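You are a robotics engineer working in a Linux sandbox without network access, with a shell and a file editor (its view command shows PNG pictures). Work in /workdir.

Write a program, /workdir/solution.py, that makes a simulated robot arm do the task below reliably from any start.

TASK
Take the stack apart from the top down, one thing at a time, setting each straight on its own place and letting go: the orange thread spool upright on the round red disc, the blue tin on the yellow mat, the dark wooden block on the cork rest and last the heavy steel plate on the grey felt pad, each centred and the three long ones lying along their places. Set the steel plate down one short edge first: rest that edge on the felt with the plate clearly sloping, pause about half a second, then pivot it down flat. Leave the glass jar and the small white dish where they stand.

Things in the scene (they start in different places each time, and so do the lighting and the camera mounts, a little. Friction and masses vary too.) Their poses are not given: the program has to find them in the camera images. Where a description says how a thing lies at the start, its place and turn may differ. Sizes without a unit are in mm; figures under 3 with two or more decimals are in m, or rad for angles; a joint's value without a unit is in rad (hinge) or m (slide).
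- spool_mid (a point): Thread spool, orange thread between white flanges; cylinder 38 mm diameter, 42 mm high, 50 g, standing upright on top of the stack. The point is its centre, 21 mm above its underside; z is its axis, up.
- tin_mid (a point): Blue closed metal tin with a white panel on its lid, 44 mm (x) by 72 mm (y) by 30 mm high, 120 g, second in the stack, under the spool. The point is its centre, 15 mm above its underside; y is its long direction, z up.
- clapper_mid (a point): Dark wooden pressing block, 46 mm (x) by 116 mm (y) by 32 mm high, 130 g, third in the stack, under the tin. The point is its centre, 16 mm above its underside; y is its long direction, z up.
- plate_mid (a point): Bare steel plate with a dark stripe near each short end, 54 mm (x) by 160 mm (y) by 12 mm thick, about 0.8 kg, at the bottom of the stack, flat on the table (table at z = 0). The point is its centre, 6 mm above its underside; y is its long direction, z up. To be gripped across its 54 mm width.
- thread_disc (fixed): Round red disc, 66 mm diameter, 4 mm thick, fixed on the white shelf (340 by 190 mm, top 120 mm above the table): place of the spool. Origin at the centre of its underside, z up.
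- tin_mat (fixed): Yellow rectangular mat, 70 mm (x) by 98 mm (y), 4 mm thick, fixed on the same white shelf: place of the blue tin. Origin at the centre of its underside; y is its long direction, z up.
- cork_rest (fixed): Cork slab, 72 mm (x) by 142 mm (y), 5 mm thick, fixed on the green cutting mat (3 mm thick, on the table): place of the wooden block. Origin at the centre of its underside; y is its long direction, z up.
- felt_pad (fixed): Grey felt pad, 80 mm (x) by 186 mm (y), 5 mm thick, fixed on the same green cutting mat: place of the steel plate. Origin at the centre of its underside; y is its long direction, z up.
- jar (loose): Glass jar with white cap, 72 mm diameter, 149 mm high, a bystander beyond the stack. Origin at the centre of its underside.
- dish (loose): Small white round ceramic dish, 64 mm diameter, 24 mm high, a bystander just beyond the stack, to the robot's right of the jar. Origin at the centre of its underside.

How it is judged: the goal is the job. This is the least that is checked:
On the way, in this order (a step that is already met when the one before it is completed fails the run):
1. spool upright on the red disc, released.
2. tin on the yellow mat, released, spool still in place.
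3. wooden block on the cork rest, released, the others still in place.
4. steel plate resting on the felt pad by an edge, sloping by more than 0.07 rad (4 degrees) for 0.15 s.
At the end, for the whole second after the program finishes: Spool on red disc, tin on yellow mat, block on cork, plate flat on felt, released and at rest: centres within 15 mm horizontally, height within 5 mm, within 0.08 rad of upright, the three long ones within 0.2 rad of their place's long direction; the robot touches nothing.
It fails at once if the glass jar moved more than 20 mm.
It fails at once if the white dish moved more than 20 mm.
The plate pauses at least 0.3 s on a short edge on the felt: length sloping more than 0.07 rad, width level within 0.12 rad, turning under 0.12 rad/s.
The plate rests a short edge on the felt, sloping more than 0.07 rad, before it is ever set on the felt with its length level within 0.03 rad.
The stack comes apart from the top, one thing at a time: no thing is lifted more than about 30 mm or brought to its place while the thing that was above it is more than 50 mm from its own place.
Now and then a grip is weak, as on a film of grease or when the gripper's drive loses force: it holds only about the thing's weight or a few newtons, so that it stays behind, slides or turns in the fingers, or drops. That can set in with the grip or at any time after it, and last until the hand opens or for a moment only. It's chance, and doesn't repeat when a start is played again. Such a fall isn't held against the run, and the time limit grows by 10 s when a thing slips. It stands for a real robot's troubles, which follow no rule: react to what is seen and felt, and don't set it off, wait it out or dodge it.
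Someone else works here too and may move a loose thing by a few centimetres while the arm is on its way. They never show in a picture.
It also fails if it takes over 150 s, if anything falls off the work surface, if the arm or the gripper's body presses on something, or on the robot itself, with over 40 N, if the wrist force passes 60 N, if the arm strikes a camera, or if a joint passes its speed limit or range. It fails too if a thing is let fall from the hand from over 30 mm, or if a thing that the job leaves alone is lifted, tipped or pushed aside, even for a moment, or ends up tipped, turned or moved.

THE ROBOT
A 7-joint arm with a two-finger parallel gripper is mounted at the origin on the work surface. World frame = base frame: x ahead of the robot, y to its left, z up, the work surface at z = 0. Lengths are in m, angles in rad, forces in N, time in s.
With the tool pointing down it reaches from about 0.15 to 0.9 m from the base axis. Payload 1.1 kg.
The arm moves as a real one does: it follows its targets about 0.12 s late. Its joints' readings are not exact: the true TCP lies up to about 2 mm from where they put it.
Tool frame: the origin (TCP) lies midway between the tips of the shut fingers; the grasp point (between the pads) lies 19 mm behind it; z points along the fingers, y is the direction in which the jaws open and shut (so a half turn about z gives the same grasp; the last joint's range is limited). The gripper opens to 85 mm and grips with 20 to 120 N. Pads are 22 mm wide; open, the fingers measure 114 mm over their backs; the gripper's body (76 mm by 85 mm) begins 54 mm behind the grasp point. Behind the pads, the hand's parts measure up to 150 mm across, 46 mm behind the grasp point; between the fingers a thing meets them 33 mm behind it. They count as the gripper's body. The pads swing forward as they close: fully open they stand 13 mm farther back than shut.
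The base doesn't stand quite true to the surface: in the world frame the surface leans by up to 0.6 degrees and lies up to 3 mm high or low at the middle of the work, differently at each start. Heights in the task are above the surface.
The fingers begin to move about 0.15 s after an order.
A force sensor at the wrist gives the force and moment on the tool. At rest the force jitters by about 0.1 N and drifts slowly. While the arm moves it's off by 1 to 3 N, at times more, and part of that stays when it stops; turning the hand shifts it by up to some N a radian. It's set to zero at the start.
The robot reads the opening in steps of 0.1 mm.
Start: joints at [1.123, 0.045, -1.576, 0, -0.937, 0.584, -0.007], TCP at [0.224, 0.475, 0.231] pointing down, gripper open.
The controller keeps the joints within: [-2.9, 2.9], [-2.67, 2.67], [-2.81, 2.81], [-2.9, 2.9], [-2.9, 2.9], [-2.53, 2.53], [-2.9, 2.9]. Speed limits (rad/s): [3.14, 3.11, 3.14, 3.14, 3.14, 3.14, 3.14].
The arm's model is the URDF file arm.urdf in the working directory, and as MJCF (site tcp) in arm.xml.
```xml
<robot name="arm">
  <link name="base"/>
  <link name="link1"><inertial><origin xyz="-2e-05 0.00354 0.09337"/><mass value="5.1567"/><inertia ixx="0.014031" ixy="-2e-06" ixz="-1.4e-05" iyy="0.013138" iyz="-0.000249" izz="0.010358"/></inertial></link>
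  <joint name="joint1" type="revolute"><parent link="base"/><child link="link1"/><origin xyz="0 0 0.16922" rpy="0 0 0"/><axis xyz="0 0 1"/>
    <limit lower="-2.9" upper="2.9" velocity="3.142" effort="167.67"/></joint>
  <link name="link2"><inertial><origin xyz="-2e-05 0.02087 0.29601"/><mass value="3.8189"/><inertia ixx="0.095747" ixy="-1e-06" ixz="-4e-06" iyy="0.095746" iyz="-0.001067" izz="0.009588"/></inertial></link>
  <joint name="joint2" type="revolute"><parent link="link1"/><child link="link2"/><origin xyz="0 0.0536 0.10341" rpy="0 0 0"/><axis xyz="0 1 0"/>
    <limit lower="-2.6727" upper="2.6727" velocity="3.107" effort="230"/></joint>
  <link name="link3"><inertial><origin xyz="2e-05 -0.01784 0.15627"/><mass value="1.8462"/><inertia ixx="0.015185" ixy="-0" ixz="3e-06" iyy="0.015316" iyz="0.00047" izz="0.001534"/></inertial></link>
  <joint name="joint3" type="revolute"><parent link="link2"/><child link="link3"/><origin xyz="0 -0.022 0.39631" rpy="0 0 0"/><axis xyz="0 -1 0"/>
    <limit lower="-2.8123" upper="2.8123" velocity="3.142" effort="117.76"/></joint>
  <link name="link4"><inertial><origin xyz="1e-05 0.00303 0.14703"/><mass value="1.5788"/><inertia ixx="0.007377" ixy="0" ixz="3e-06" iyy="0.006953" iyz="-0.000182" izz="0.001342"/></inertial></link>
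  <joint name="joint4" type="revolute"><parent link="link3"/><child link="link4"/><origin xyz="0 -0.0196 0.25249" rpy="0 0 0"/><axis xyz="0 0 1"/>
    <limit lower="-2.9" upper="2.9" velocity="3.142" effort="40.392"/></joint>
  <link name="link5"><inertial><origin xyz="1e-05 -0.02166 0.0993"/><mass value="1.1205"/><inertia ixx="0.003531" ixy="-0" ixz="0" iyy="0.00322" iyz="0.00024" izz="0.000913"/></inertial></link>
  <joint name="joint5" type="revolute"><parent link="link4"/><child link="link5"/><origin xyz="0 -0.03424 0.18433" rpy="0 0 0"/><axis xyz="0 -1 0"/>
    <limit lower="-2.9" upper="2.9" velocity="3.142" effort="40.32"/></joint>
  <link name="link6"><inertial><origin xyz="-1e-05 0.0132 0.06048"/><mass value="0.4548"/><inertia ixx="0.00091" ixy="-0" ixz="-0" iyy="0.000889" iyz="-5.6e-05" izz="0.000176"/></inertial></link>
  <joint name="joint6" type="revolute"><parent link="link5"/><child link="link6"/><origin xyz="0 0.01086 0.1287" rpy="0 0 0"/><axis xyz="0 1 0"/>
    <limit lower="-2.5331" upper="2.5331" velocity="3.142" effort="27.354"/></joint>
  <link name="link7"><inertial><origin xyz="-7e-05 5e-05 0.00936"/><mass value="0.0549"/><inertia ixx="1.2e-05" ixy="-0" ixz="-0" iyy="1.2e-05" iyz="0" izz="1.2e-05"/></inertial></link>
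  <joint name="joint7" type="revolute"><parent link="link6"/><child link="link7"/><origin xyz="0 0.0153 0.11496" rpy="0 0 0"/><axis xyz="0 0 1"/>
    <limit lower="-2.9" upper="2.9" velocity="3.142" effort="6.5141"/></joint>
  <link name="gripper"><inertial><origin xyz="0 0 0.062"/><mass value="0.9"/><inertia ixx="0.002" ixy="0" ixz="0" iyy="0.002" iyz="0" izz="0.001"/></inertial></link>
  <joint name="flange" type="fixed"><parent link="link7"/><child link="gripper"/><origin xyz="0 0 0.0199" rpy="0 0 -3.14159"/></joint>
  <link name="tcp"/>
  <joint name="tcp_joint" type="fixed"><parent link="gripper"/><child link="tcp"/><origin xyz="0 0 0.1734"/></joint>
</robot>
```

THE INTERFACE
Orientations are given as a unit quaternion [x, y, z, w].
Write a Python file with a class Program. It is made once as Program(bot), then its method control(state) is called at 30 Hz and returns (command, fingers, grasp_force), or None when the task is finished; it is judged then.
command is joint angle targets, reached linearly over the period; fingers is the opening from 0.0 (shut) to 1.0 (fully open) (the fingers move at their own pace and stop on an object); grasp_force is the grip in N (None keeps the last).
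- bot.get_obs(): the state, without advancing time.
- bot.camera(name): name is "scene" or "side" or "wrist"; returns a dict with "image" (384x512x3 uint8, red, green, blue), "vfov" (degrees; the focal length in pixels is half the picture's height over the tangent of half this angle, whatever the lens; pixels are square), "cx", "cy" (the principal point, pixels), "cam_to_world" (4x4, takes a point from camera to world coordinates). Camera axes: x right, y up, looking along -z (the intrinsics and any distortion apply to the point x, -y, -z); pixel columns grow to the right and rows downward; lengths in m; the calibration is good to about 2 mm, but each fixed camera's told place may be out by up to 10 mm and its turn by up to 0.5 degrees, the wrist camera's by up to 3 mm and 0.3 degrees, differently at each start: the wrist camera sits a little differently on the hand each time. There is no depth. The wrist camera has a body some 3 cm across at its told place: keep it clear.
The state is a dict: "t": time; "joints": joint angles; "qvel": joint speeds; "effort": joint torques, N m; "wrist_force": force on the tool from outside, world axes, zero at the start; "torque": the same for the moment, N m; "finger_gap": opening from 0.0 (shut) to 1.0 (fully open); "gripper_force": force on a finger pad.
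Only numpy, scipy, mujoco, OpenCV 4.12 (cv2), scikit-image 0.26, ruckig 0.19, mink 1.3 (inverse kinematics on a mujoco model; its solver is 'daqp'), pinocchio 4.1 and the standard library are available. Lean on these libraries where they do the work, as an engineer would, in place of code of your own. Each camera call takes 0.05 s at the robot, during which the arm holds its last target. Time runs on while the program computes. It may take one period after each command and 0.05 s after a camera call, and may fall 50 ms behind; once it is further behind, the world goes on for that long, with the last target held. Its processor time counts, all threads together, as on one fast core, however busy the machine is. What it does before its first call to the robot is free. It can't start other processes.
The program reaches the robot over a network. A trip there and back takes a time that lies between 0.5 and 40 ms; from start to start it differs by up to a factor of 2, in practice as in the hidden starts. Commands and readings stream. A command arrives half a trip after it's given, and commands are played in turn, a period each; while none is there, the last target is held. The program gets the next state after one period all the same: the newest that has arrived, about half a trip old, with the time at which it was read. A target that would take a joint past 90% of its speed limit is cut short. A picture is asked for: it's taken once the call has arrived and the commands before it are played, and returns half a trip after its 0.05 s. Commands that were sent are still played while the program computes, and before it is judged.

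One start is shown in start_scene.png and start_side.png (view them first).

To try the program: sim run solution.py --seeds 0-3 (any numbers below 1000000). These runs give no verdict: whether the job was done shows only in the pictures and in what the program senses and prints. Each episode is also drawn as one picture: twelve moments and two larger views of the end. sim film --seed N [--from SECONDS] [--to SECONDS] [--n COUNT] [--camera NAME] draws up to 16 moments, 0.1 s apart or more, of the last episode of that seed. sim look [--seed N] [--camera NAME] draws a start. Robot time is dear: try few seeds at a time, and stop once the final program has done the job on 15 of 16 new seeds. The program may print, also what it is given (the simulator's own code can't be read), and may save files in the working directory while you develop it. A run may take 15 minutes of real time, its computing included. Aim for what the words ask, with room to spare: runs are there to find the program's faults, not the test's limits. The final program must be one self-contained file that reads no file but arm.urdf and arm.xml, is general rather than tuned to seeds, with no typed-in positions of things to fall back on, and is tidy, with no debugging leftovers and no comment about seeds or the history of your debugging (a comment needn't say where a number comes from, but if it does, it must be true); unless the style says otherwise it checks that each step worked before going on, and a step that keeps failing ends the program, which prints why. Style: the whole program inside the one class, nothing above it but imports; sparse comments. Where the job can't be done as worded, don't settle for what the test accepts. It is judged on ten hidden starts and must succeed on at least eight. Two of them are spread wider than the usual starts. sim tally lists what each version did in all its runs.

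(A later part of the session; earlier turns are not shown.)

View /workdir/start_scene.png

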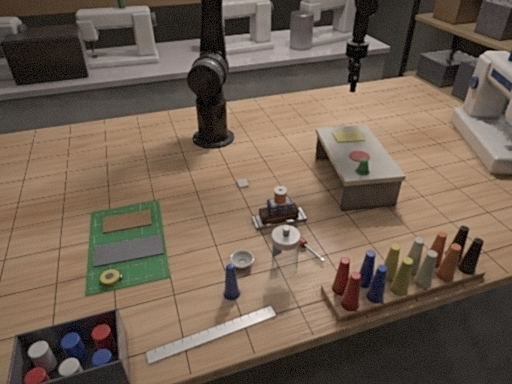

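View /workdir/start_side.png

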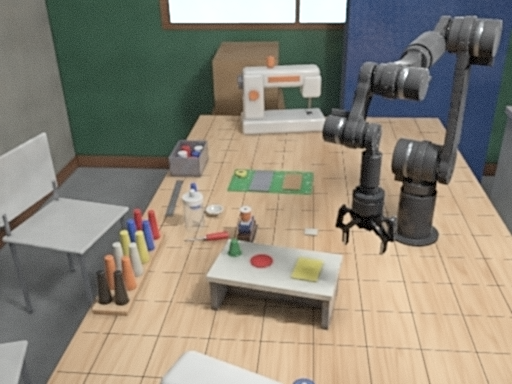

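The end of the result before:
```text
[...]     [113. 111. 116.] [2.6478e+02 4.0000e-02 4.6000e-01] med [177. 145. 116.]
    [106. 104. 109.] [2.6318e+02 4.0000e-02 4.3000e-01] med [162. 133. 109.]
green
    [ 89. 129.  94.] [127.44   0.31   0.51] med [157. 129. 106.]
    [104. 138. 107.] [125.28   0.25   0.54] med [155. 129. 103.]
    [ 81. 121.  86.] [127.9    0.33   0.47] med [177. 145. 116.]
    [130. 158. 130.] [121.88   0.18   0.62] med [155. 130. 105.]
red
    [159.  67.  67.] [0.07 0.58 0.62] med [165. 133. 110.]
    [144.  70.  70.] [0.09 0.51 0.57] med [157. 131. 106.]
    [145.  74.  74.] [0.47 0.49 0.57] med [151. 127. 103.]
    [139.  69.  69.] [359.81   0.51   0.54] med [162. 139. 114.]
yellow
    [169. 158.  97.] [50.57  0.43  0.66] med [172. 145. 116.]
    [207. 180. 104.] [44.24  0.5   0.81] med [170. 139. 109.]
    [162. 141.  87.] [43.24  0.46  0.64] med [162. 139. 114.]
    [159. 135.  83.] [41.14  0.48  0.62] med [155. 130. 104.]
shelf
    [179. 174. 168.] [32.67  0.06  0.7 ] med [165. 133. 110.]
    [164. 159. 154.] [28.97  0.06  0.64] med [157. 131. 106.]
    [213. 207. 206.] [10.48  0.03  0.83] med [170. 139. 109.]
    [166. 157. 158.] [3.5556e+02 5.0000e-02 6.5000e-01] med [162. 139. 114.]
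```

```bash
cd /workdir; cat > solution.py <<'E'
import itertools
from collections import deque
from types import SimpleNamespace

import cv2
import mink
import mujoco
import numpy as np
import ruckig
from scipy.spatial.transform import Rotation


class Program:
    """Unstacks spool, tin, block and plate onto their places.

    Things are found by fitting prisms of known size and colour to the pictures. The job is a
    generator that yields once per control period. A hand pose is (x, y, z, yaw, pitch), the
    pitch being about the jaw axis; a thing's pose is a 4x4 matrix at its centre.
    """

    DT = 1 / 30
    STROKE = 0.085
    SHELF_TOP = 0.120
    MAT_TOP = 0.003
    YAW_RANGE = 2.75
    SLOPE = 0.2
    ATTEMPTS = 6
    ORDER = ("spool", "tin", "block", "plate")
    PLACE = {"spool": "disc", "tin": "mat", "block": "cork", "plate": "felt"}
    GRIP = {"spool": 35.0, "tin": 45.0, "block": 55.0, "plate": 110.0}
    # size, round, colour, colour of the surroundings
    SHAPES = {
        "spool": ((0.038, 0.038, 0.042), True, "spool", None),
        "tin": ((0.044, 0.072, 0.030), False, "blue", None),
        "block": ((0.046, 0.116, 0.032), False, "dark wood", None),
        "plate": ((0.054, 0.160, 0.012), False, "grey", None),
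        "disc": ((0.066, 0.066, 0.004), True, "red", "white"),
        "mat": ((0.070, 0.098, 0.004), False, "yellow", "white"),
        "cork": ((0.072, 0.142, 0.005), False, "brown", "green"),
        "felt": ((0.080, 0.186, 0.005), False, "grey", "green"),
        "shelf": ((0.190, 0.340, 0.010), False, "white", None),
        "jar": ((0.072, 0.072, 0.014), True, "white", None),
        "dish": ((0.064, 0.064, 0.024), True, "white", None),
        "cone": ((0.028, 0.028, 0.050), True, "green", "white"),
    }
    COLOURS = ("white", "grey", "dark", "red", "orange", "yellow", "green", "blue", "brown",
               "dark wood", "spool")

    class Retry(Exception):
        """A step went wrong in a way that another attempt may mend."""

    class GiveUp(Exception):
        """The job can't go on."""

    def __init__(self, bot):
        cv2.setNumThreads(1)
        self.models = {name: self.make_model(name) for name in self.SHAPES}
        arm = mujoco.MjModel.from_xml_path("arm.xml")
        self.kinematics = mink.Configuration(arm)
        self.reach = mink.FrameTask("tcp", "site", position_cost=300.0, orientation_cost=100.0)
        self.posture = mink.PostureTask(arm, cost=np.array([0, 0, 0, 0, 0.3, 1.0, 0]))
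        self.limits = [mink.ConfigurationLimit(arm, min_distance_from_limits=0.03)]

        self.bot = bot
        self.state = bot.get_obs()
        self.q = np.array(self.state["joints"])
        self.posture.set_target(self.q)
        self.hand = self.to_hand(self.forward(self.q))
        self.opening, self.grip = self.STROKE, None
        self.forces = deque([np.array(self.state["wrist_force"])], maxlen=30)
        self.balance = {}
        self.poses = {}
        self.held, self.in_hand, self.held_gap = None, None, None
        self.edge_done = False
        self.job = self.run()

    def control(self, state):
        self.state = state
        self.forces.append(np.array(state["wrist_force"]))
        try:
            next(self.job)
        except StopIteration:
            return None
        except self.GiveUp as reason:
            self.say(f"giving up: {reason}")
            return None
        return self.q.copy(), self.opening / self.STROKE, self.grip

    def say(self, text):
        print(f"[{self.state['t']:5.1f} s] {text}")

    # The job

    def run(self):
        yield from self.survey()
        for name in self.ORDER:
            yield from self.transfer(name)
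        yield from self.move(self.shifted(self.hand, 0.05))
        self.say("done")

    def survey(self):
        scene = self.snap("scene")
        for name, level in (("disc", self.SHELF_TOP), ("mat", self.SHELF_TOP),
                            ("cork", self.MAT_TOP), ("felt", self.MAT_TOP)):
            self.poses[name], _ = self.search(scene, name, (0.5, 0.0), 0.75, level)
        on_shelf = (self.poses["disc"][:2, 3] + self.poses["mat"][:2, 3]) / 2
        on_mat = (self.poses["cork"][:2, 3] + self.poses["felt"][:2, 3]) / 2
        self.poses["shelf"], _ = self.search(scene, "shelf", on_shelf, 0.1, self.SHELF_TOP - 0.01)
        self.poses["cone"], _ = self.search(scene, "cone", on_shelf, 0.22, self.SHELF_TOP)

        for name in sorted(self.PLACE.values(), key=lambda n: -self.azimuth(self.poses[n][:2, 3])):
            yield from self.measure_place(name)

        middle = (on_shelf + on_mat) / 2
        yield from self.travel(self.overview(middle + (0.1, 0.0), 0.40))
        view = self.snap("wrist")
        self.poses["jar"], _ = self.search(view, "jar", middle + (0.2, 0.0), 0.3, 0.125)
        self.poses["dish"], _ = self.search(view, "dish", middle + (0.2, 0.0), 0.3, 0.0)
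        level = sum(self.size(name)[2] for name in self.ORDER[1:])
        self.poses["spool"], _ = self.search(view, "spool", middle, 0.3, level)
        for name in self.ORDER[1:]:
            level -= self.size(name)[2]
            self.poses[name], _ = self.search(view, name, self.poses["spool"][:2, 3], 0.03, level)

    def measure_place(self, name):
        rough = self.poses[name]
        along = self.poses["mat" if name == "disc" else name][:2, 1]
        yaw = np.arctan2(along[1], along[0])
        yaw = min(self.turns(yaw, np.pi, rough[:2, 3]), key=lambda a: abs(a - self.azimuth(rough[:2, 3])))
        yield from self.travel(np.array([*rough[:2, 3], rough[2, 3] + 0.13, yaw, 0.0]))
        level = rough[2, 3] - self.size(name)[2] / 2
        pose, score = self.search(self.snap("wrist"), name, rough[:2, 3], 0.05, level, fit_height=True)
        if score < 0.5:
            raise self.GiveUp(f"can't find the {name}")
        self.poses[name] = pose

    def transfer(self, name):
        for _ in range(self.ATTEMPTS):
            try:
                yield from self.locate(name)
                if self.is_placed(name):
                    self.say(f"{name} is in its place")
                    return
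                goal = yield from self.pick(name)
                if name == "plate":
                    yield from self.lay_plate(goal)
                else:
                    yield from self.set_down(name, goal)
            except self.Retry as reason:
                self.say(f"{name}: {reason}")
                yield from self.let_go()
        raise self.GiveUp(f"the {name} isn't in its place after {self.ATTEMPTS} attempts")

    def locate(self, name):
        """Hovers over a thing until a picture confirms its pose."""
        for _ in range(4):
            hover = self.hover(name, self.plan_grasp(name)[0])
            if np.linalg.norm(hover[:3] - self.hand[:3]) > 0.015 or abs(hover[3] - self.hand[3]) > 0.2:
                yield from self.travel(hover)
            before = self.poses[name]
            pose, score = self.search(self.snap("wrist"), name, before[:2, 3], 0.06, fit_height=True)
            if score < 0.45:
                yield from self.recover(name)
                continue
            self.poses[name] = pose
            if np.linalg.norm(pose[:3, 3] - before[:3, 3]) < 0.015:
                return
        raise self.Retry("no steady sight of it")

    def recover(self, name):
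        spot = self.poses[name][:2, 3]
        yield from self.travel(self.overview(spot, 0.33))
        pose, score = self.search(self.snap("wrist"), name, spot, 0.25)
        if score < 0.45:
            raise self.GiveUp(f"can't find the {name}")
        self.poses[name] = pose

    def is_placed(self, name):
        pose, place = self.poses[name], self.poses[self.PLACE[name]]
        offset = np.linalg.norm(pose[:2, 3] - place[:2, 3])
        turn = 0.0 if name == "spool" else np.arcsin(min(1.0, abs(pose[:3, 1] @ place[:3, 0])))
        return offset < 0.008 and turn < 0.1 and pose[2, 2] > 0.99 and (name != "plate" or self.edge_done)

    def pick(self, name):
        grasp, goal, width = self.plan_grasp(name)
        self.opening = min(width + 0.024, self.STROKE)
        above = self.hover(name, grasp, 0.012)
        yield from self.travel(above)
        before = self.poses[name]
        pose, score = self.search(self.snap("wrist"), name, before[:2, 3], 0.05, fit_height=True)
        if score < 0.45 or np.linalg.norm(pose[:2, 3] - before[:2, 3]) > 0.005:
            if score >= 0.45:
                self.poses[name] = pose
            raise self.Retry("it has moved")

        if name == "plate":
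            # Only 12 mm of plate to hold: feel for the table, and allow for the pads' swing.
            yield from self.descend(self.shifted(grasp, 0.002))
            if not (yield from self.touch(0.02)):
                raise self.Retry("no table under the fingers")
            rise = self.setback(self.gap()) - self.setback(width) + 0.0015
            yield from self.move(self.shifted(self.hand, rise))
            pose[2, 3] = self.hand[2] + self.setback(width) - 0.0015 + self.size(name)[2] / 2
        else:
            yield from self.descend(grasp)

        self.opening, self.grip = 0.0, self.GRIP[name]
        yield from self.wait_fingers()
        if abs(self.gap() - width) > 0.004:
            raise self.Retry(f"the fingers stopped at {self.gap() * 1000:.0f} mm")
        self.in_hand = self.square_up(np.linalg.inv(self.to_matrix(self.hand)) @ pose)
        self.held, self.held_gap = name, self.gap()
        yield from self.move(self.shifted(self.hand, 0.02), speed=0.08)
        self.check_hold()
        return goal

    def set_down(self, name, goal):
        yield from self.travel(self.shifted(self.hand_for(goal), 0.025))
        self.check_hold()
        yield from self.descend(self.shifted(self.hand_for(goal), 0.007))
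        if not (yield from self.touch(0.025)):
            raise self.Retry("it met nothing at its place")
        yield from self.let_go()

    def lay_plate(self, goal):
        _, length, thickness = self.size("plate")
        # The edge on the camera's side goes down, where it can be watched.
        end = np.sign(self.in_hand[0, 1])
        edge = self.pose_at((0.0, end * length / 2, -thickness / 2))

        def sloping(angle):
            return goal @ edge @ self.pose_at(turn=(-end * angle, 0, 0)) @ np.linalg.inv(edge)

        yield from self.travel(self.shifted(self.hand_for(sloping(self.SLOPE)), 0.025))
        self.check_hold()
        yield from self.descend(self.shifted(self.hand_for(sloping(self.SLOPE)), 0.007))
        free = self.force()[2]
        if not (yield from self.touch(0.025)):
            raise self.Retry("its edge didn't meet the felt")
        height = self.hand[2] - self.hand_for(sloping(self.SLOPE))[2]
        pause = np.full(round(0.6 / self.DT), self.SLOPE)
        pivot = self.profile([self.SLOPE], [0.0], [0.15], [0.4])[:, 0]
        for step, angle in enumerate(np.concatenate([pause, pivot])):
            height += np.clip(2e-5 * (self.force(2)[2] - free - 3.0), -2e-4, 2e-4)
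            yield from self.step_to(self.shifted(self.hand_for(sloping(angle)), height))
            if step == len(pause):
                self.edge_done = True
        yield from self.settle()
        yield from self.let_go()

    def let_go(self):
        name, self.held = self.held, None
        width = self.gap()
        if name:
            self.poses[name] = self.to_matrix(self.hand) @ self.in_hand
            width = self.held_gap
        self.opening = min(width + 0.022, self.STROKE)
        yield from self.wait_fingers()
        yield from self.move(self.shifted(self.hand, 0.05))
        self.opening = self.STROKE

    def check_hold(self):
        """Looks at how the thing sits in the fingers."""
        tool = self.to_matrix(self.hand)
        view = self.snap("wrist")
        start = tool @ self.in_hand
        pose, score = self.refine(view, self.held, start[None], (0, 1, 2, 4), tool[:3, :3])
        self.in_hand = np.linalg.inv(tool) @ pose

    # Grasps and routes

    def plan_grasp(self, name):
        """The best hand pose to take a thing, the pose to give it, and its width in the jaws."""
        pose, place = self.poses[name], self.poses[self.PLACE[name]]
        width, _, height = self.size(name)
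        rest = place @ self.pose_at((0, 0, (self.size(self.PLACE[name])[2] + height) / 2))
        if name == "spool":
            rest[:3, :3] = self.poses["mat"][:3, :3]
        tips = 0.007 if name != "plate" else 0.002
        best = None
        for yaw in self.turns(np.arctan2(pose[1, 1], pose[0, 1]) if name != "spool" else self.hand[3],
                              np.pi / 4 if name == "spool" else np.pi, pose[:2, 3]):
            grasp = np.array([*pose[:2, 3], pose[2, 3] - height / 2 + tips - self.setback(width), yaw, 0.0])
            taken = pose.copy()
            if name == "spool":
                taken[:3, :3] = self.pose_at(turn=(0, 0, yaw - np.pi / 2))[:3, :3]
            in_hand = np.linalg.inv(self.to_matrix(grasp)) @ taken
            for flip in (0.0, np.pi):
                goal = rest @ self.pose_at(turn=(0, 0, flip))
                drop = self.to_hand(goal @ np.linalg.inv(in_hand))
                swing = abs(drop[3] - self.azimuth(drop))
                room = min(self.clearance(h[None], width + 0.024, (name,)) for h in (grasp, drop))
                cost = swing + 0.3 * abs(yaw - self.hand[3]) + 0.3 * abs(drop[3] - yaw) + 200 * max(0.0, 0.02 - room)
                if swing < self.YAW_RANGE and (best is None or cost < best[0]):
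                    best = cost, grasp, goal, taken
        self.poses[name] = best[3]
        return best[1], best[2], width

    def hover(self, name, grasp, gap=0.05):
        return np.array([*grasp[:2], self.top(name) + gap, *grasp[3:]])

    def overview(self, spot, height):
        """A hand pose that centres the wrist camera's picture on a spot on the table."""
        yaw = self.azimuth(spot)
        return np.array([*(spot - 0.03 * np.array([np.cos(yaw), np.sin(yaw)])), height, yaw, -0.2])

    def hand_for(self, pose):
        return self.to_hand(pose @ np.linalg.inv(self.in_hand))

    def square_up(self, in_hand):
        """The jaws centre a thing and turn it square to the pads."""
        axis = in_hand[:3, np.argmax(np.abs(in_hand[1, :3]))]
        turn, _ = Rotation.align_vectors([[0, np.sign(axis[1]), 0]], [axis])
        result = in_hand.copy()
        result[:3, :3] = turn.as_matrix() @ in_hand[:3, :3]
        result[1, 3] = 0.0
        return result

    def clearance(self, hands, gap, ignore=()):
        """The least distance from the hand and its load to the known obstacles."""
        balls = [(0, 0, z, 0.05) for z in (-0.12, -0.18, -0.25)] + [(0.081, 0.023, -0.143, 0.022)]
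        for side in (-1, 1):
            balls += [(0, side * (gap / 2 + 0.004), -0.016, 0.012), (0, side * (gap / 2 + 0.008), -0.04, 0.016),
                      (0, side * 0.055, -0.08, 0.022)]
        balls = np.array(balls)
        if self.held:
            load = self.transform(self.in_hand, self.models[self.held].edge[::3])
            balls = np.vstack([balls, np.c_[load, np.zeros(len(load))]])
        points = np.array([self.transform(self.to_matrix(hand), balls[:, :3]) for hand in hands])
        least = np.inf
        for name, pose in self.poses.items():
            if name in ignore or name == self.held or name in self.PLACE.values():
                continue
            local = self.transform(np.linalg.inv(pose), points)
            if name in ("shelf", "jar"):
                local[..., 2] = np.maximum(local[..., 2] - (0.01 if name == "jar" else 0.0), 0.0)
            half = self.size(name) / 2
            excess = np.abs(local) - half
            if self.SHAPES[name][1]:
                excess[..., 0] = np.hypot(local[..., 0], local[..., 1]) - half[0]
                excess[..., 1] = excess[..., 0].clip(max=0)
            distance = np.linalg.norm(excess.clip(min=0), axis=-1) + excess.max(-1).clip(max=0)
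            least = min(least, (distance - balls[:, 3]).min())
        return least

    def travel(self, goal):
        """Up, across and down, by the lowest and straightest route that leaves room."""
        start = self.hand.copy()
        if np.linalg.norm(goal[:2] - start[:2]) < 0.02 and abs(goal[3] - start[3]) < 0.2 and not self.held:
            yield from self.move(goal)
            return
        floor = 0.065 if self.held else 0.22
        lowest = max(start[2], goal[2], floor)
        best = None
        for lift, detour in itertools.product((0.0, 0.02, 0.05, 0.1, 0.16), (0.0, 0.06, 0.14)):
            route = [np.array([*p[:2], lowest + lift, *p[3:]]) for p in (start, goal)]
            if detour:
                via = (route[0] + route[1]) / 2
                via[:2] *= max(0.3, np.linalg.norm(via[:2]) - detour) / np.linalg.norm(via[:2])
                route.insert(1, via)
            samples = np.vstack([np.linspace(a, b, 16) for a, b in zip(route, route[1:])])
            room = self.clearance(samples, self.gap() if self.held else self.STROKE)
            cost = lift + 0.4 * detour + 30 * max(0.0, 0.022 - room)
            if best is None or cost < best[0]:
                best = cost, route
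            if cost == 0.0:
                break
        route = best[1]
        if not self.held:
            # An empty hand that is already high needs no square corners.
            route = route[(start[2] >= floor and best[0] == 0.0):len(route) - (goal[2] >= floor and best[0] == 0.0)]
        for waypoint in route:
            yield from self.move(waypoint, settle=False)
        yield from self.move(goal)

    # Motion

    def profile(self, start, goal, speed, acceleration):
        request = ruckig.InputParameter(len(start))
        request.current_position, request.target_position = list(start), list(goal)
        request.max_velocity, request.max_acceleration = list(speed), list(acceleration)
        request.max_jerk = [7 * a for a in acceleration]
        request.synchronization = ruckig.Synchronization.Phase
        path = ruckig.Trajectory(len(start))
        ruckig.Ruckig(len(start)).calculate(request, path)
        steps = int(np.ceil(path.duration / self.DT))
        return np.array([path.at_time(path.duration * (i + 1) / steps)[0] for i in range(steps)])

    def move(self, goal, speed=None, settle=True, guard=20.0):
        speed = speed or (0.25 if self.held else 0.4)
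        acceleration = 0.7 if self.held else 1.2
        free = self.force()
        if np.abs(goal - self.hand).max() > 1e-4:
            for hand in self.profile(self.hand, goal, [speed] * 3 + [1.4, 0.7], [acceleration] * 3 + [3.5, 2.0]):
                yield from self.step_to(hand)
                if np.linalg.norm(self.force(2) - free) > guard:
                    yield from self.yield_to_contact()
                    raise self.Retry("the hand ran into something")
        if settle:
            yield from self.settle()

    def descend(self, goal):
        yield from self.move(goal, speed=0.05, guard=12.0)

    def touch(self, depth, speed=0.008):
        """Creeps down until something pushes back; tells whether it did."""
        free = self.force()[2]
        for _ in range(int(depth / speed / self.DT)):
            yield from self.step_to(self.shifted(self.hand, -speed * self.DT))
            if self.force(1)[2] - free > 2.0:
                yield from self.step_to(self.shifted(self.hand, 0.12 * speed))
                yield from self.wait(0.15)
                return True
        return False

    def yield_to_contact(self):
        here = self.to_hand(self.forward(self.state["joints"]))
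        for hand in np.linspace(self.hand, self.shifted(here, 0.003), 4)[1:]:
            yield from self.step_to(hand)

    def step_to(self, hand):
        self.reach.set_target(mink.SE3.from_matrix(self.to_matrix(hand)))
        self.kinematics.update(self.q)
        for _ in range(2):
            change = mink.solve_ik(self.kinematics, [self.reach, self.posture], 1.0, "daqp", 1.0, limits=self.limits)
            self.kinematics.integrate_inplace(change, 1.0)
        self.hand = np.array(hand)
        steps = int(np.ceil(np.abs(self.kinematics.q - self.q).max() / (2.2 * self.DT))) or 1
        for self.q in np.linspace(self.q, self.kinematics.q, steps + 1)[1:]:
            yield from self.tick()

    def tick(self):
        yield
        if self.held and self.gap() < self.held_gap - 0.006:
            raise self.Retry("it slipped out of the fingers")

    def wait(self, seconds):
        for _ in range(round(seconds / self.DT)):
            yield from self.tick()

    def settle(self):
        yield from self.wait(0.2)
        for _ in range(12):
            if np.abs(self.state["qvel"]).max() < 0.012:
                break
            yield from self.tick()

    def wait_fingers(self):
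        yield from self.wait(0.3)
        gaps = deque(maxlen=5)
        for _ in range(60):
            gaps.append(self.gap())
            if len(gaps) == gaps.maxlen and np.ptp(gaps) < 0.00025:
                break
            yield from self.tick()

    def gap(self):
        return self.state["finger_gap"] * self.STROKE

    def force(self, samples=4):
        return np.mean(list(self.forces)[-samples:], axis=0)

    # Geometry

    def size(self, name):
        return np.array(self.SHAPES[name][0])

    def top(self, name):
        pose = self.poses[name]
        return pose[2, 3] + np.abs(pose[2, :3]) @ self.size(name) / 2

    def support(self, name, spots):
        """The height of whatever a thing would stand on at each of the spots."""
        level = np.zeros(len(spots))
        below = self.ORDER[self.ORDER.index(name) + 1:]
        for other in ("shelf", *self.PLACE.values(), *below):
            pose = self.poses[other]
            local = (spots - pose[:2, 3]) @ pose[:2, :2]
            over = (np.abs(local) < self.size(other)[:2] / 2).all(1)
            level[over] = np.maximum(level[over], self.top(other))
        return level

    @staticmethod
    def setback(gap):
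        """How far the fingertips stand behind the TCP at an opening."""
        return 0.0572 - np.sqrt(0.0575 ** 2 - (gap / 2 - 0.0055) ** 2)

    @staticmethod
    def azimuth(point):
        return np.arctan2(point[1], point[0])

    def turns(self, yaw, period, spot):
        """The yaws equivalent to one that the last joint can reach over a spot."""
        return [a for a in yaw + period * np.arange(-8, 9) if abs(a - self.azimuth(spot)) < self.YAW_RANGE]

    @staticmethod
    def shifted(hand, rise):
        return hand + (0, 0, rise, 0, 0)

    @staticmethod
    def transform(pose, points):
        return points @ pose[:3, :3].T + pose[:3, 3]

    @staticmethod
    def pose_at(position=(0, 0, 0), turn=(0, 0, 0)):
        pose = np.eye(4)
        pose[:3, :3], pose[:3, 3] = Rotation.from_rotvec(turn).as_matrix(), position
        return pose

    @staticmethod
    def to_matrix(hand):
        pose = np.eye(4)
        pose[:3, :3] = Rotation.from_euler("ZYX", [hand[3], hand[4], np.pi]).as_matrix()
        pose[:3, 3] = hand[:3]
        return pose

    def to_hand(self, pose):
        ahead = self.azimuth(pose[:2, 3])
        yaw = ahead + (np.arctan2(pose[0, 1], -pose[1, 1]) - ahead + np.pi) % (2 * np.pi) - np.pi
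        return np.array([*pose[:3, 3], yaw, np.arctan2(-pose[2, 0], -pose[2, 2])])

    def forward(self, joints):
        self.kinematics.update(np.array(joints))
        return self.kinematics.get_transform_frame_to_world("tcp", "site").as_matrix()

    # Vision

    def make_model(self, name):
        """Points on a prism's edges, with the two faces' normals, and coloured points on its faces."""
        size, is_round, colour, around = self.SHAPES[name]
        half, up = np.array(size) / 2, np.array([0.0, 0.0, 1.0])
        if is_round:
            angles = np.arange(20) * np.pi / 10
            ring = half[0] * np.c_[np.cos(angles), np.sin(angles), 0 * angles]
        else:
            ring = half * [(1, -1, 0), (1, 1, 0), (-1, 1, 0), (-1, -1, 0)]
        sides = np.roll(ring, -1, 0) - ring
        normals = np.cross(sides, up) / np.linalg.norm(sides, axis=1)[:, None]
        pitch = (size[0] + size[1]) / 20

        def spread(length, step):
            count = max(1, round(length / step))
            return (np.arange(count) + 0.5) / count

        edges, faces = [], []
        for i, (corner, side, normal) in enumerate(zip(ring, sides, normals)):
            length = np.linalg.norm(side)
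            for u, sign in itertools.product(spread(length, pitch), (1, -1)):
                edges.append((*(corner + u * side + sign * half * up), *side / length, *normal, *sign * up, 0.5))
            if size[2] > 0.02:
                for u in spread(size[2], 1.5 * pitch):
                    edges.append((*(corner + (2 * u - 1) * half * up), *up, *normal, *normals[i - 1], 0.0))
                for u, v in itertools.product(spread(length, 2 * pitch), (-0.4, 0.4)):
                    faces.append((*(corner + u * side + v * half * up), *normal))
        for sign in (1, -1):
            if is_round:
                spots = np.vstack([ring[::2] * 0.8, ring[1::4] * 0.5, ring[::7] * 0.06])
            else:
                spots = half * [(x, y, 0) for x in (-0.83, -0.3, 0.3, 0.83) for y in np.linspace(-0.89, 0.89, 7)]
            if name == "plate":
                spots = np.vstack([spots, [(x, y, 0) for x in np.linspace(-0.02, 0.02, 5) for y in (-0.068, 0.068)]])
            faces += [(*(spot + sign * half * up), *sign * up) for spot in spots]
        edges, faces = np.array(edges, np.float32), np.array(faces, np.float32)

        paint = np.full(len(faces), self.COLOURS.index(colour))
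        x, y, lid = faces[:, 0], faces[:, 1], faces[:, 5]
        if name == "spool":
            paint[:] = self.COLOURS.index("orange")
            paint[lid != 0] = self.COLOURS.index("white")
            paint[np.hypot(x, y) < 0.003] = self.COLOURS.index("dark")
        elif name == "tin":
            paint[(lid > 0) & (abs(x) < 0.012) & (abs(y) < 0.026)] = self.COLOURS.index("white")
        elif name == "plate":
            paint[(lid > 0) & (abs(abs(y) - 0.068) < 0.001)] = self.COLOURS.index("dark")
        return SimpleNamespace(edge=edges[:, :3], tangent=edges[:, 3:6], left=edges[:, 6:9], right=edges[:, 9:12],
                               crease=edges[:, 12], face=faces[:, :3], normal=faces[:, 3:], paint=paint)

    def snap(self, camera):
        shot = self.bot.camera(camera)
        return self.make_view(camera, shot, self.gap(), self.to_matrix(self.hand))

    def make_view(self, camera, shot, gap, tool):
        image = shot["image"].astype(np.float32) / 255
        focal = image.shape[0] / 2 / np.tan(np.radians(shot["vfov"]) / 2)
        lens = np.array([[focal, 0, -shot["cx"]], [0, -focal, -shot["cy"]], [0, 0, -1]])
        mount = np.array(shot["cam_to_world"])
        view = SimpleNamespace(matrix=lens @ np.linalg.inv(mount)[:3], eye=mount[:3, 3], focal=focal, layers={})

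        # The bare table serves as the reference for the light's colour.
        hue, saturation, _ = cv2.split(cv2.cvtColor(image[::4, ::4], cv2.COLOR_RGB2HSV))
        table = (hue > 19) & (hue < 38) & (saturation > 0.24) & (saturation < 0.5)
        if camera not in self.balance or table.mean() > 0.5:
            self.balance[camera] = np.float32([0.667, 0.549, 0.443]) / np.median(image[::4, ::4][table], axis=0)
        view.image = image * self.balance[camera]
        view.colours = self.classify(cv2.GaussianBlur(view.image, (0, 0), 0.8))
        view.lab = cv2.cvtColor(view.image.clip(0, 1), cv2.COLOR_RGB2Lab) * np.float32([1, 2, 2])

        view.free = np.ones(image.shape[:2], np.float32)
        if camera == "wrist":
            back = self.setback(gap)
            for side in (-1, 1):
                for x, y, z in ((0.014, (-0.002, 0.013), (0.003, -0.04)), (0.017, (-0.002, 0.028), (-0.03, -0.06)),
                                (0.022, (-0.02, 0.035), (-0.05, -0.07))):
                    box = [(a, side * (gap / 2 + b), c - back) for a in (-x, x) for b in y for c in z]
                    outline = cv2.convexHull(self.project(view, self.transform(tool, np.array(box))).astype(np.int32))
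                    cv2.fillConvexPoly(view.free, outline, 0.0)
        return view

    def classify(self, image):
        """How well each pixel matches each colour, from 0 to 1."""
        hue, saturation, value = cv2.split(cv2.cvtColor(image, cv2.COLOR_RGB2HSV))
        hue[hue > 300] -= 360

        def ramp(x, zero, one):
            return ((x - zero) / (one - zero)).clip(0, 1)

        def tint(low, high, soft, least):
            return ramp(hue, low - soft, low) * ramp(hue, high + soft, high) * ramp(saturation, least / 2, least)

        grey = ramp(saturation, 0.24, 0.13)
        white, orange = grey * ramp(value, 0.38, 0.55), tint(5, 21, 5, 0.42)
        return [white, grey * ramp(value, 0.08, 0.16), ramp(value, 0.55, 0.33) * ramp(saturation, 0.35, 0.2),
                tint(-15, 8, 8, 0.3), orange, tint(40, 65, 7, 0.3), tint(95, 160, 30, 0.16), tint(200, 245, 25, 0.25),
                tint(15, 34, 12, 0.22), tint(3, 20, 6, 0.17) * ramp(value, 0.68, 0.5) * ramp(saturation, 0.6, 0.45),
                np.maximum(white, orange)]

    @staticmethod
    def project(view, points):
        pixels = points @ view.matrix[:, :3].T + view.matrix[:, 3]
        return pixels[..., :2] / pixels[..., 2:].clip(min=1e-3)

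    @staticmethod
    def sample(image, pixels):
        return cv2.remap(image, pixels.astype(np.float32), None, cv2.INTER_LINEAR)

    def layer(self, view, key, blur):
        if (key, blur) not in view.layers:
            image = view.lab if key == "lab" else view.colours[key]
            view.layers[key, blur] = cv2.GaussianBlur(image, (0, 0), blur)
        return view.layers[key, blur]

    def score(self, view, name, poses, blur, stride=1):
        """How well a model at each pose explains the picture: face colours, outline and edges."""
        model = self.models[name]
        _, _, colour, around = self.SHAPES[name]
        matrices = (view.matrix @ poses).astype(np.float32)
        eyes = np.einsum("nji,nj->ni", poses[:, :3, :3], view.eye - poses[:, :3, 3]).astype(np.float32)

        def pixels(points):
            p = matrices[:, :, :3] @ points.T + matrices[:, :, 3:]
            return (p[:, :2] / p[:, 2:].clip(min=1e-3)).transpose(0, 2, 1)

        def facing(points, normals):
            return eyes @ normals.T - (points * normals).sum(1)

        def mean(values, weights, seen):
            return (values * weights * seen).sum(1) / ((weights * (0.3 + 0.7 * seen)).sum(1) + 1e-6)

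        spots, paint = pixels(model.face[::stride]), model.paint[::stride]
        match = np.empty(spots.shape[:2], np.float32)
        for index in np.unique(paint):
            match[:, paint == index] = self.sample(view.colours[index], spots[:, paint == index])
        weights = facing(model.face[::stride], model.normal[::stride]).clip(min=0)
        faces = mean(match, weights, self.sample(view.free, spots))

        points = model.edge[::stride]
        spots = pixels(points)
        along = pixels(points + 0.001 * model.tangent[::stride]) - spots
        length = np.hypot(along[..., 0], along[..., 1]) + 1e-6
        out = along[..., ::-1] * np.float32([1, -1]) / length[..., None]
        out *= np.sign(((spots - pixels(np.zeros((1, 3), np.float32))) * out).sum(-1))[..., None] * blur
        left, right = (facing(points, n[::stride]) > 0 for n in (model.left, model.right))
        outline = (left ^ right) * length
        seen = self.sample(view.free, spots)

        lab = self.layer(view, "lab", blur)
        contrast = np.linalg.norm(self.sample(lab, spots + out) - self.sample(lab, spots - out), axis=-1)
        edges = mean(contrast / (contrast + 10), outline + (left & right) * model.crease[::stride] * length, seen)
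        own = self.layer(view, self.COLOURS.index(colour), blur)
        if around:
            beyond = self.sample(self.layer(view, self.COLOURS.index(around), blur), spots + 2 * out)
        else:
            beyond = 1 - self.sample(own, spots + 2 * out)
        border = mean(self.sample(own, spots - 2 * out) * beyond, outline, seen)
        return 0.3 * faces + 0.25 * border + 0.6 * edges

    def refine(self, view, name, poses, freedoms, frame=np.eye(3)):
        """Climbs from each pose along some of a frame's six freedoms; returns the best and its score."""
        moves = np.zeros((2 * len(freedoms) ** 2 + 1, 6))
        moves[:, freedoms] = [m for m in itertools.product((0, -1, 1), repeat=len(freedoms)) if np.count_nonzero(m) < 3]
        pixel = np.linalg.norm(view.eye - poses[0, :3, 3]) / view.focal
        moves *= [pixel] * 3 + [2 * pixel / self.size(name).max()] * 3
        for blur, step, rounds, keep in ((3.0, 3.0, 3, 3), (1.8, 1.5, 4, 1), (1.0, 0.7, 6, 1), (1.0, 0.3, 4, 1)):
            turns = frame @ Rotation.from_rotvec(step * moves[:, 3:]).as_matrix() @ frame.T
            for _ in range(rounds):
                trials = np.repeat(poses[:, None], len(moves), 1)
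                trials[..., :3, :3] = turns @ trials[..., :3, :3]
                trials[..., :3, 3] += step * moves[:, :3] @ frame.T
                scores = self.score(view, name, trials.reshape(-1, 4, 4), blur).reshape(len(poses), -1)
                poses = trials[np.arange(len(poses)), scores.argmax(1)]
                if not scores.argmax(1).any():
                    break
            poses = poses[np.argsort(-scores.max(1))[:keep]]
        return poses[0], scores.max()

    def search(self, view, name, centre, radius, level=None, fit_height=False, lie=np.eye(3)):
        """The best resting pose of a model within a radius, and its score."""
        size, is_round, colour, around = self.SHAPES[name]
        step = min(size[:2]) / 7
        axis = np.arange(-radius, radius + step, step)
        grid = np.stack(np.meshgrid(axis, axis), -1)
        spots = grid.reshape(-1, 2) + centre
        levels = self.support(name, spots) if level is None else np.full(len(spots), level)
        height = np.abs(lie[2]) @ size

        # Only spots of roughly the right colour are tried.
        pixels = self.project(view, np.c_[spots, levels + height]).reshape(grid.shape)
        promise = cv2.blur(self.sample(view.colours[self.COLOURS.index(colour)], pixels), (7, 7))
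        if around:
            promise *= cv2.blur(self.sample(view.colours[self.COLOURS.index(around)], pixels), (17, 17))
        promise = (promise * (np.linalg.norm(grid, axis=-1) <= radius)).ravel()
        upright_round = is_round and abs(lie[2, 2]) > 0.5
        yaws = np.zeros(1) if upright_round else np.arange(0, np.pi, np.pi / 18)
        chosen = np.argsort(-promise)[:2500 if upright_round else 200]
        poses = np.tile(np.eye(4), (len(chosen), len(yaws), 1, 1))
        poses[..., :3, :3] = Rotation.from_rotvec(np.outer(yaws, (0, 0, 1))).as_matrix() @ lie
        poses[..., :3, 3] = np.c_[spots, levels + height / 2][chosen, None]
        poses = poses.reshape(-1, 4, 4)
        pixel = np.linalg.norm(view.eye - poses[0, :3, 3]) / view.focal
        scores = self.score(view, name, poses, float(np.clip(round(0.5 * step / pixel), 1, 6)), stride=3)

        freedoms = (0, 1) if upright_round else (0, 1, 5)
        pose, score = self.refine(view, name, poses[np.argsort(-scores)[:10]], freedoms)
        if fit_height:
            pose, score = self.refine(view, name, pose[None], (*freedoms, 2))
        return pose, score
E
cat > devtail.py <<'E'

import pickle, time, os
Base = Program
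class Program(Base):
    def __init__(s, bot):
        s.log=[]; s.shots=[]; s.fits=[]; s.msgs=[]; s.depth=0
        super().__init__(bot)
    def make_view(s,camera,shot,gap,tool):
        v=super().make_view(camera,shot,gap,tool); v.idx=len(s.shots)
        s.shots.append(dict(camera=camera,shot=shot,gap=gap,tool=tool,t=s.state['t'],bal=s.balance[camera])); return v
    def search(s,view,name,*a,**k):
        s.depth+=1; t=time.process_time(); r=super().search(view,name,*a,**k); s.depth-=1
        s.fits.append(dict(i=view.idx,name=name,pose=r[0].copy(),score=r[1],kind='search',a=a,k=k,poses={n:p.copy() for n,p in s.poses.items()},cpu=time.process_time()-t)); return r
    def refine(s,view,name,*a,**k):
        t=time.process_time(); r=super().refine(view,name,*a,**k)
        if not s.depth: s.fits.append(dict(i=view.idx,name=name,pose=r[0].copy(),score=r[1],kind='refine',a=a,k=k,cpu=time.process_time()-t))
        return r
    def say(s,t):
        s.msgs.append((s.state['t'],t)); super().say(t)
    def control(s,st):
        try: r=super().control(st)
        except Exception:
            import traceback; print(traceback.format_exc()); r=None
        s.log.append((st,s.hand.copy(),s.q.copy(),s.opening,s.held))
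        if r is None or len(s.log)%150==0:
            if not hasattr(s,'tag'):
                s.tag='%d'%(s.shots[0]['shot']['cam_to_world'][0,3]*1e6%1e5); print('tag',s.tag)
            pickle.dump(dict(log=s.log,shots=s.shots,fits=s.fits,msgs=s.msgs),open(f'd/r_{s.tag}.pk','wb'))
        return r
E
cat > lib.py <<'E'
import pickle,glob,cv2,numpy as np,importlib,sys
import solution
np.set_printoptions(precision=4,suppress=True,linewidth=200)
class B:
    def get_obs(s): return dict(t=0,joints=np.array([1.123, 0.045, -1.576, 0, -0.937, 0.584, -0.007]),wrist_force=np.zeros(3),finger_gap=1.,qvel=np.zeros(7),torque=np.zeros(3),gripper_force=0)
def prog(): return solution.Program(B())
def draw(P,v,im,name,pose,score,k=1):
    m=P.models[name]; e=np.linalg.inv(pose)@[*v.eye,1]; e=e[:3]
    vis=(((e-m.edge)*m.left).sum(1)>0)|(((e-m.edge)*m.right).sum(1)>0)
    uv=(P.project(v,P.transform(pose,m.edge[vis]))+.5)*k-.5
    for u in uv: cv2.circle(im,tuple(int(round(x)) for x in u),1,(255,0,255),-1)
    cv2.putText(im,f'{name} {score:.2f}',tuple(np.clip(uv.min(0),12,370*k).astype(int)),0,.45,(0,255,255),1)
def sheet(ims,n,f):
    ims=list(ims)
    while len(ims)%n: ims.append(ims[0]*0)
    cv2.imwrite(f,np.vstack([np.hstack(ims[i:i+n]) for i in range(0,len(ims),n)]))
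def load(tag): return pickle.load(open(f'd/r_{tag}.pk','rb'))
def view(P,s):
    P.balance[s['camera']]=s['bal']; return P.make_view(s['camera'],s['shot'],s['gap'],s['tool'])
E
cat > t1.py <<'E'
from lib import *
import time
ims=[]
for f in sorted(glob.glob('d/p1_*')):
    r=pickle.load(open(f,'rb'))[0]; P=prog()
    v=P.make_view('scene',r[0],.085,None); im=r[0]['image'][...,::-1].copy(); t=time.time()
    for n,l in (('disc',.12),('mat',.12),('cork',.003),('felt',.003)):
        p,s=P.search(v,n,(.5,0),.75,l); P.poses[n]=p; draw(P,v,im,n,p,s)
    c=(P.poses['disc'][:2,3]+P.poses['mat'][:2,3])/2
    for n,rr,l in (('shelf',.1,.11),('cone',.22,.12)):
        p,s=P.search(v,n,c,rr,l); draw(P,v,im,n,p,s)
    print(time.time()-t); ims.append(im)
    v=P.make_view('wrist',r[3],.085,P.forward(r[3]['q'])); im=r[3]['image'][...,::-1].copy()
    p,s=P.search(v,'spool',(.55,0),.3,.074); draw(P,v,im,'spool',p,s); c=p[:2,3]
    for n,l in (('tin',.044),('block',.012),('plate',0)):
        p,s=P.search(v,n,c,.03,l); draw(P,v,im,n,p,s)
    im[v.free==0,1]+=60
    ims.append(im)
sheet(ims,4,'m0.png')
E
python t1.py
```

View /workdir/m0.png

```text
0.2137434482574463
0.19485759735107422
0.18526721000671387
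0.17169594764709473
0.16407012939453125
0.17178702354431152
```

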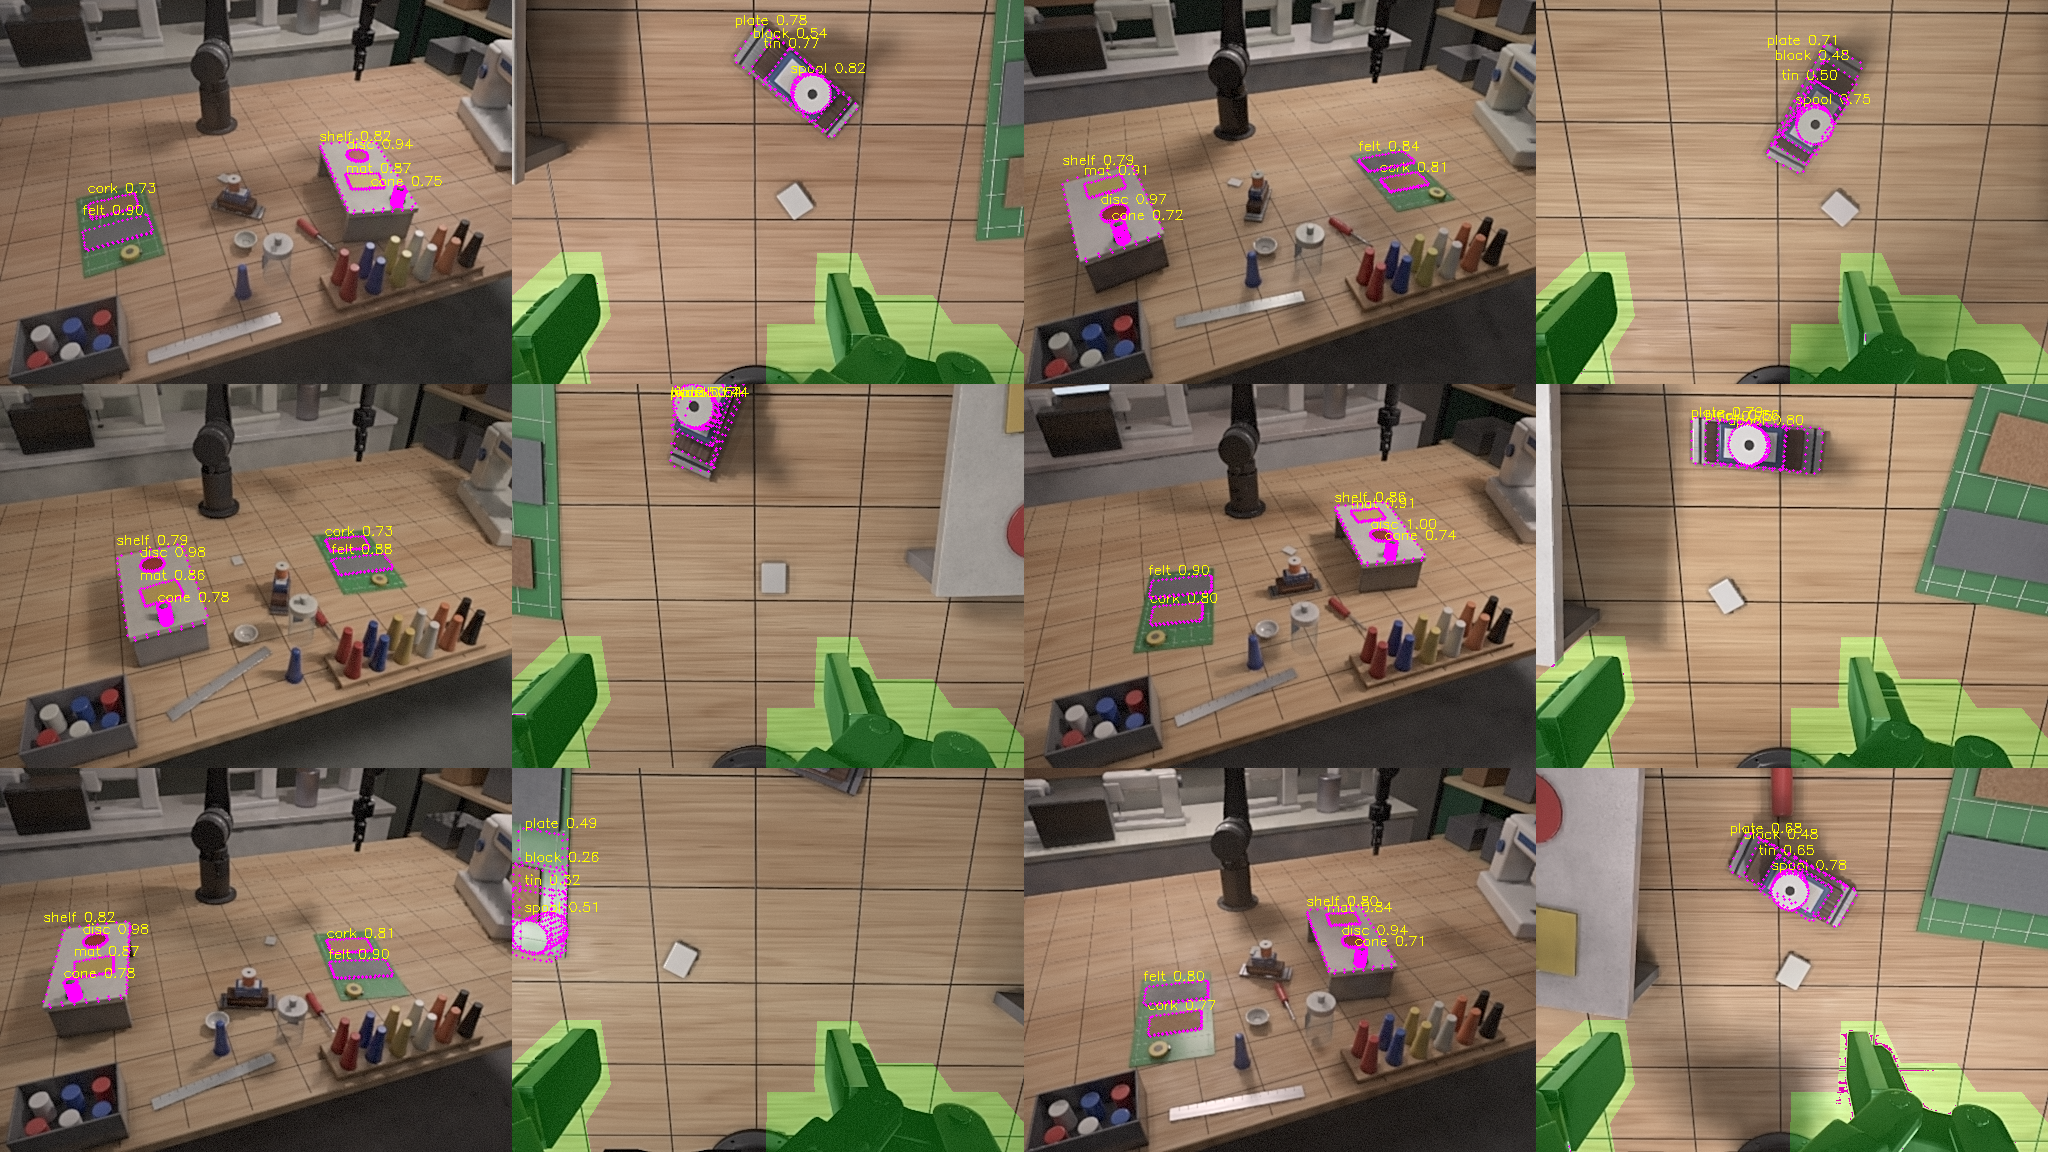

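```bash
cd /workdir; python - <<'E'
s=open('solution.py').read()
s=s.replace("(0.017, (-0.002, 0.028), (-0.03, -0.06)),\n                                (0.022, (-0.02, 0.035), (-0.05, -0.07))):","(0.015, (0.0, 0.024), (-0.035, -0.06))):")
open('solution.py','w').write(s)
E
cat > go.sh <<'E'
cat solution.py devtail.py > dev.py; sim run dev.py --seeds $1
E
cat > show.py <<'E'
from lib import *
r=load(sys.argv[1]); P=prog(); ims=[]
t0,t1=(float(sys.argv[2]),float(sys.argv[3])) if len(sys.argv)>2 else (0,999)
for i,s in enumerate(r['shots']):
    if not t0<=s['t']<=t1: continue
    v=view(P,s); im=s['shot']['image'][...,::-1].copy()
    for f in r['fits']:
        if f['i']==i:
            p=f['pose']; draw(P,v,im,f['name'],p,f['score'])
            ih=np.linalg.inv(s['tool'])@p
            print(f"{s['t']:.1f} {f['kind']} {f['name']} {f['score']:.2f}",(p[:3,3]*1000).round(1),'yaw %.3f'%np.arctan2(p[1,1],p[0,1]),'up',p[:3,2].round(2),'cpu %.2f'%f['cpu'],(ih[:3,3]*1000).round(1) if f['kind']=='refine' else '')
    cv2.putText(im,'%.1f'%s['t'],(5,375),0,.6,(255,255,255),2); ims.append(im)
if len(ims)>16: ims=[cv2.resize(i,None,fx=.75,fy=.75,interpolation=3) for i in ims]
sheet(ims,5 if len(ims)>16 else 4,'m0.png')
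E
sh go.sh 0-1
```

```text
seed 0: ran (7.84 s, 0.3 s of it while the program computed)
  peaks (forces smoothed over 0.04 s; joint_speed as a share of its limit): {'wrist_N': 1.29, 'joint_speed': 0.31}
  printed:
    tag 13149
    Traceback (most recent call last):
      File "/workdir/dev.py", line 756, in control
        try: r=super().control(st)
               ~~~~~~~~~~~~~~~^^^^
      File "/workdir/dev.py", line 81, in control
        next(self.job)
        ~~~~^^^^^^^^^^
      File "/workdir/dev.py", line 95, in run
        yield from self.survey()
      File "/workdir/dev.py", line 112, in survey
        yield from self.measure_place(name)
      File "/workdir/dev.py", line 130, in measure_place
        yield from self.travel(np.array([*rough[:2, 3], rough[2, 3] + 0.13, yaw, 0.0]))
      File "/workdir/dev.py", line 371, in travel
        route = route[(start[2] >= floor and best[0] == 0.0):len(route) - (goal[2] >= floor and best[0] == 0.0)]
                ~~~~~^^^^^^^^^^^^^^^^^^^^^^^^^^^^^^^^^^^^^^^^^^^^^^^^^^^^^^^^^^^^^^^^^^^^^^^^^^^^^^^^^^^^^^^^^^^
    TypeError: slice indices must be integers or None or have an __index__ method
seed 1: ran (3.57 s, 0.26 s of it while the program computed)
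  peaks (forces smoothed over 0.04 s; joint_speed as a share of its limit): {'wrist_N': 1.36, 'joint_speed': 0.44}
  printed:
    Traceback (most recent call last):
      File "/workdir/dev.py", line 756, in control
        try: r=super().control(st)
               ~~~~~~~~~~~~~~~^^^^
      File "/workdir/dev.py", line 81, in control
        next(self.job)
        ~~~~^^^^^^^^^^
      File "/workdir/dev.py", line 95, in run
        yield from self.survey()
      File "/workdir/dev.py", line 112, in survey
        yield from self.measure_place(name)
      File "/workdir/dev.py", line 130, in measure_place
        yield from self.travel(np.array([*rough[:2, 3], rough[2, 3] + 0.13, yaw, 0.0]))
      File "/workdir/dev.py", line 371, in travel
        route = route[(start[2] >= floor and best[0] == 0.0):len(route) - (goal[2] >= floor and best[0] == 0.0)]
                ~~~~~^^^^^^^^^^^^^^^^^^^^^^^^^^^^^^^^^^^^^^^^^^^^^^^^^^^^^^^^^^^^^^^^^^^^^^^^^^^^^^^^^^^^^^^^^^^
    TypeError: slice indices must be integers or None or have an __index__ method
    
    tag 23899
seed 0 drawn, picture: /workdir/pics/film_10_0.png
seed 1 drawn, picture: /workdir/pics/film_10_1.png
2 run
```

```bash
cd /workdir; python - <<'E'
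s=open('solution.py').read()
a=s.index("        route = best[1]\n"); b=s.index("    # Motion")
s=s[:a]+"        yield from self.move(*best[1], goal)\n\n"+s[b:]
a=s.index("    def move("); b=s.index("    def descend")
s=s[:a]+'''    def move(self, *waypoints, speed=None, guard=20.0):
        """Straight legs through the waypoints, overlapped a little to round the corners."""
        speed = speed or (0.25 if self.held else 0.4)
        acceleration = 0.7 if self.held else 1.2
        path = self.hand[None].copy()
        for start, goal in zip((self.hand, *waypoints), waypoints):
            if np.abs(goal - start).max() > 1e-4:
                leg = self.profile(start, goal, [speed] * 3 + [1.4, 0.7], [acceleration] * 3 + [3.5, 2.0])
                overlap = min(8, len(path) // 2, len(leg) // 2)
                path[len(path) - overlap:] += leg[:overlap] - start
                path = np.vstack([path, leg[overlap:]])
        free = self.force()
        for hand in path[1:]:
            yield from self.step_to(hand)
            if np.linalg.norm(self.force(2) - free) > guard:
                yield from self.yield_to_contact()
                raise self.Retry("the hand ran into something")
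        yield from self.settle()

'''+s[b:]
open('solution.py','w').write(s)
E
sh go.sh 0-1
```

```text
seed 0: ran (46.89 s, 0.44 s of it while the program computed)
  peaks (forces smoothed over 0.04 s; joint_speed as a share of its limit): {'wrist_N': 29.23, 'joint_speed': 0.58}
  printed:
    tag 13149
    [ 25.0 s] spool is in its place
    [ 30.2 s] tin: the hand ran into something
    [ 38.9 s] tin: the hand ran into something
    [ 40.9 s] tin is in its place
    [ 45.5 s] giving up: can't find the block
seed 1: ran (82.08 s, 0.47 s of it while the program computed)
  peaks (forces smoothed over 0.04 s; joint_speed as a share of its limit): {'wrist_N': 14.13, 'joint_speed': 0.52}
  printed:
    tag 23899
    [ 30.8 s] spool is in its place
    [ 45.4 s] tin is in its place
    [ 60.7 s] block is in its place
    [ 79.9 s] plate is in its place
    [ 80.8 s] done
seed 0 drawn, picture: /workdir/pics/film_12_0.png
seed 1 drawn, picture: /workdir/pics/film_12_1.png
2 run
```

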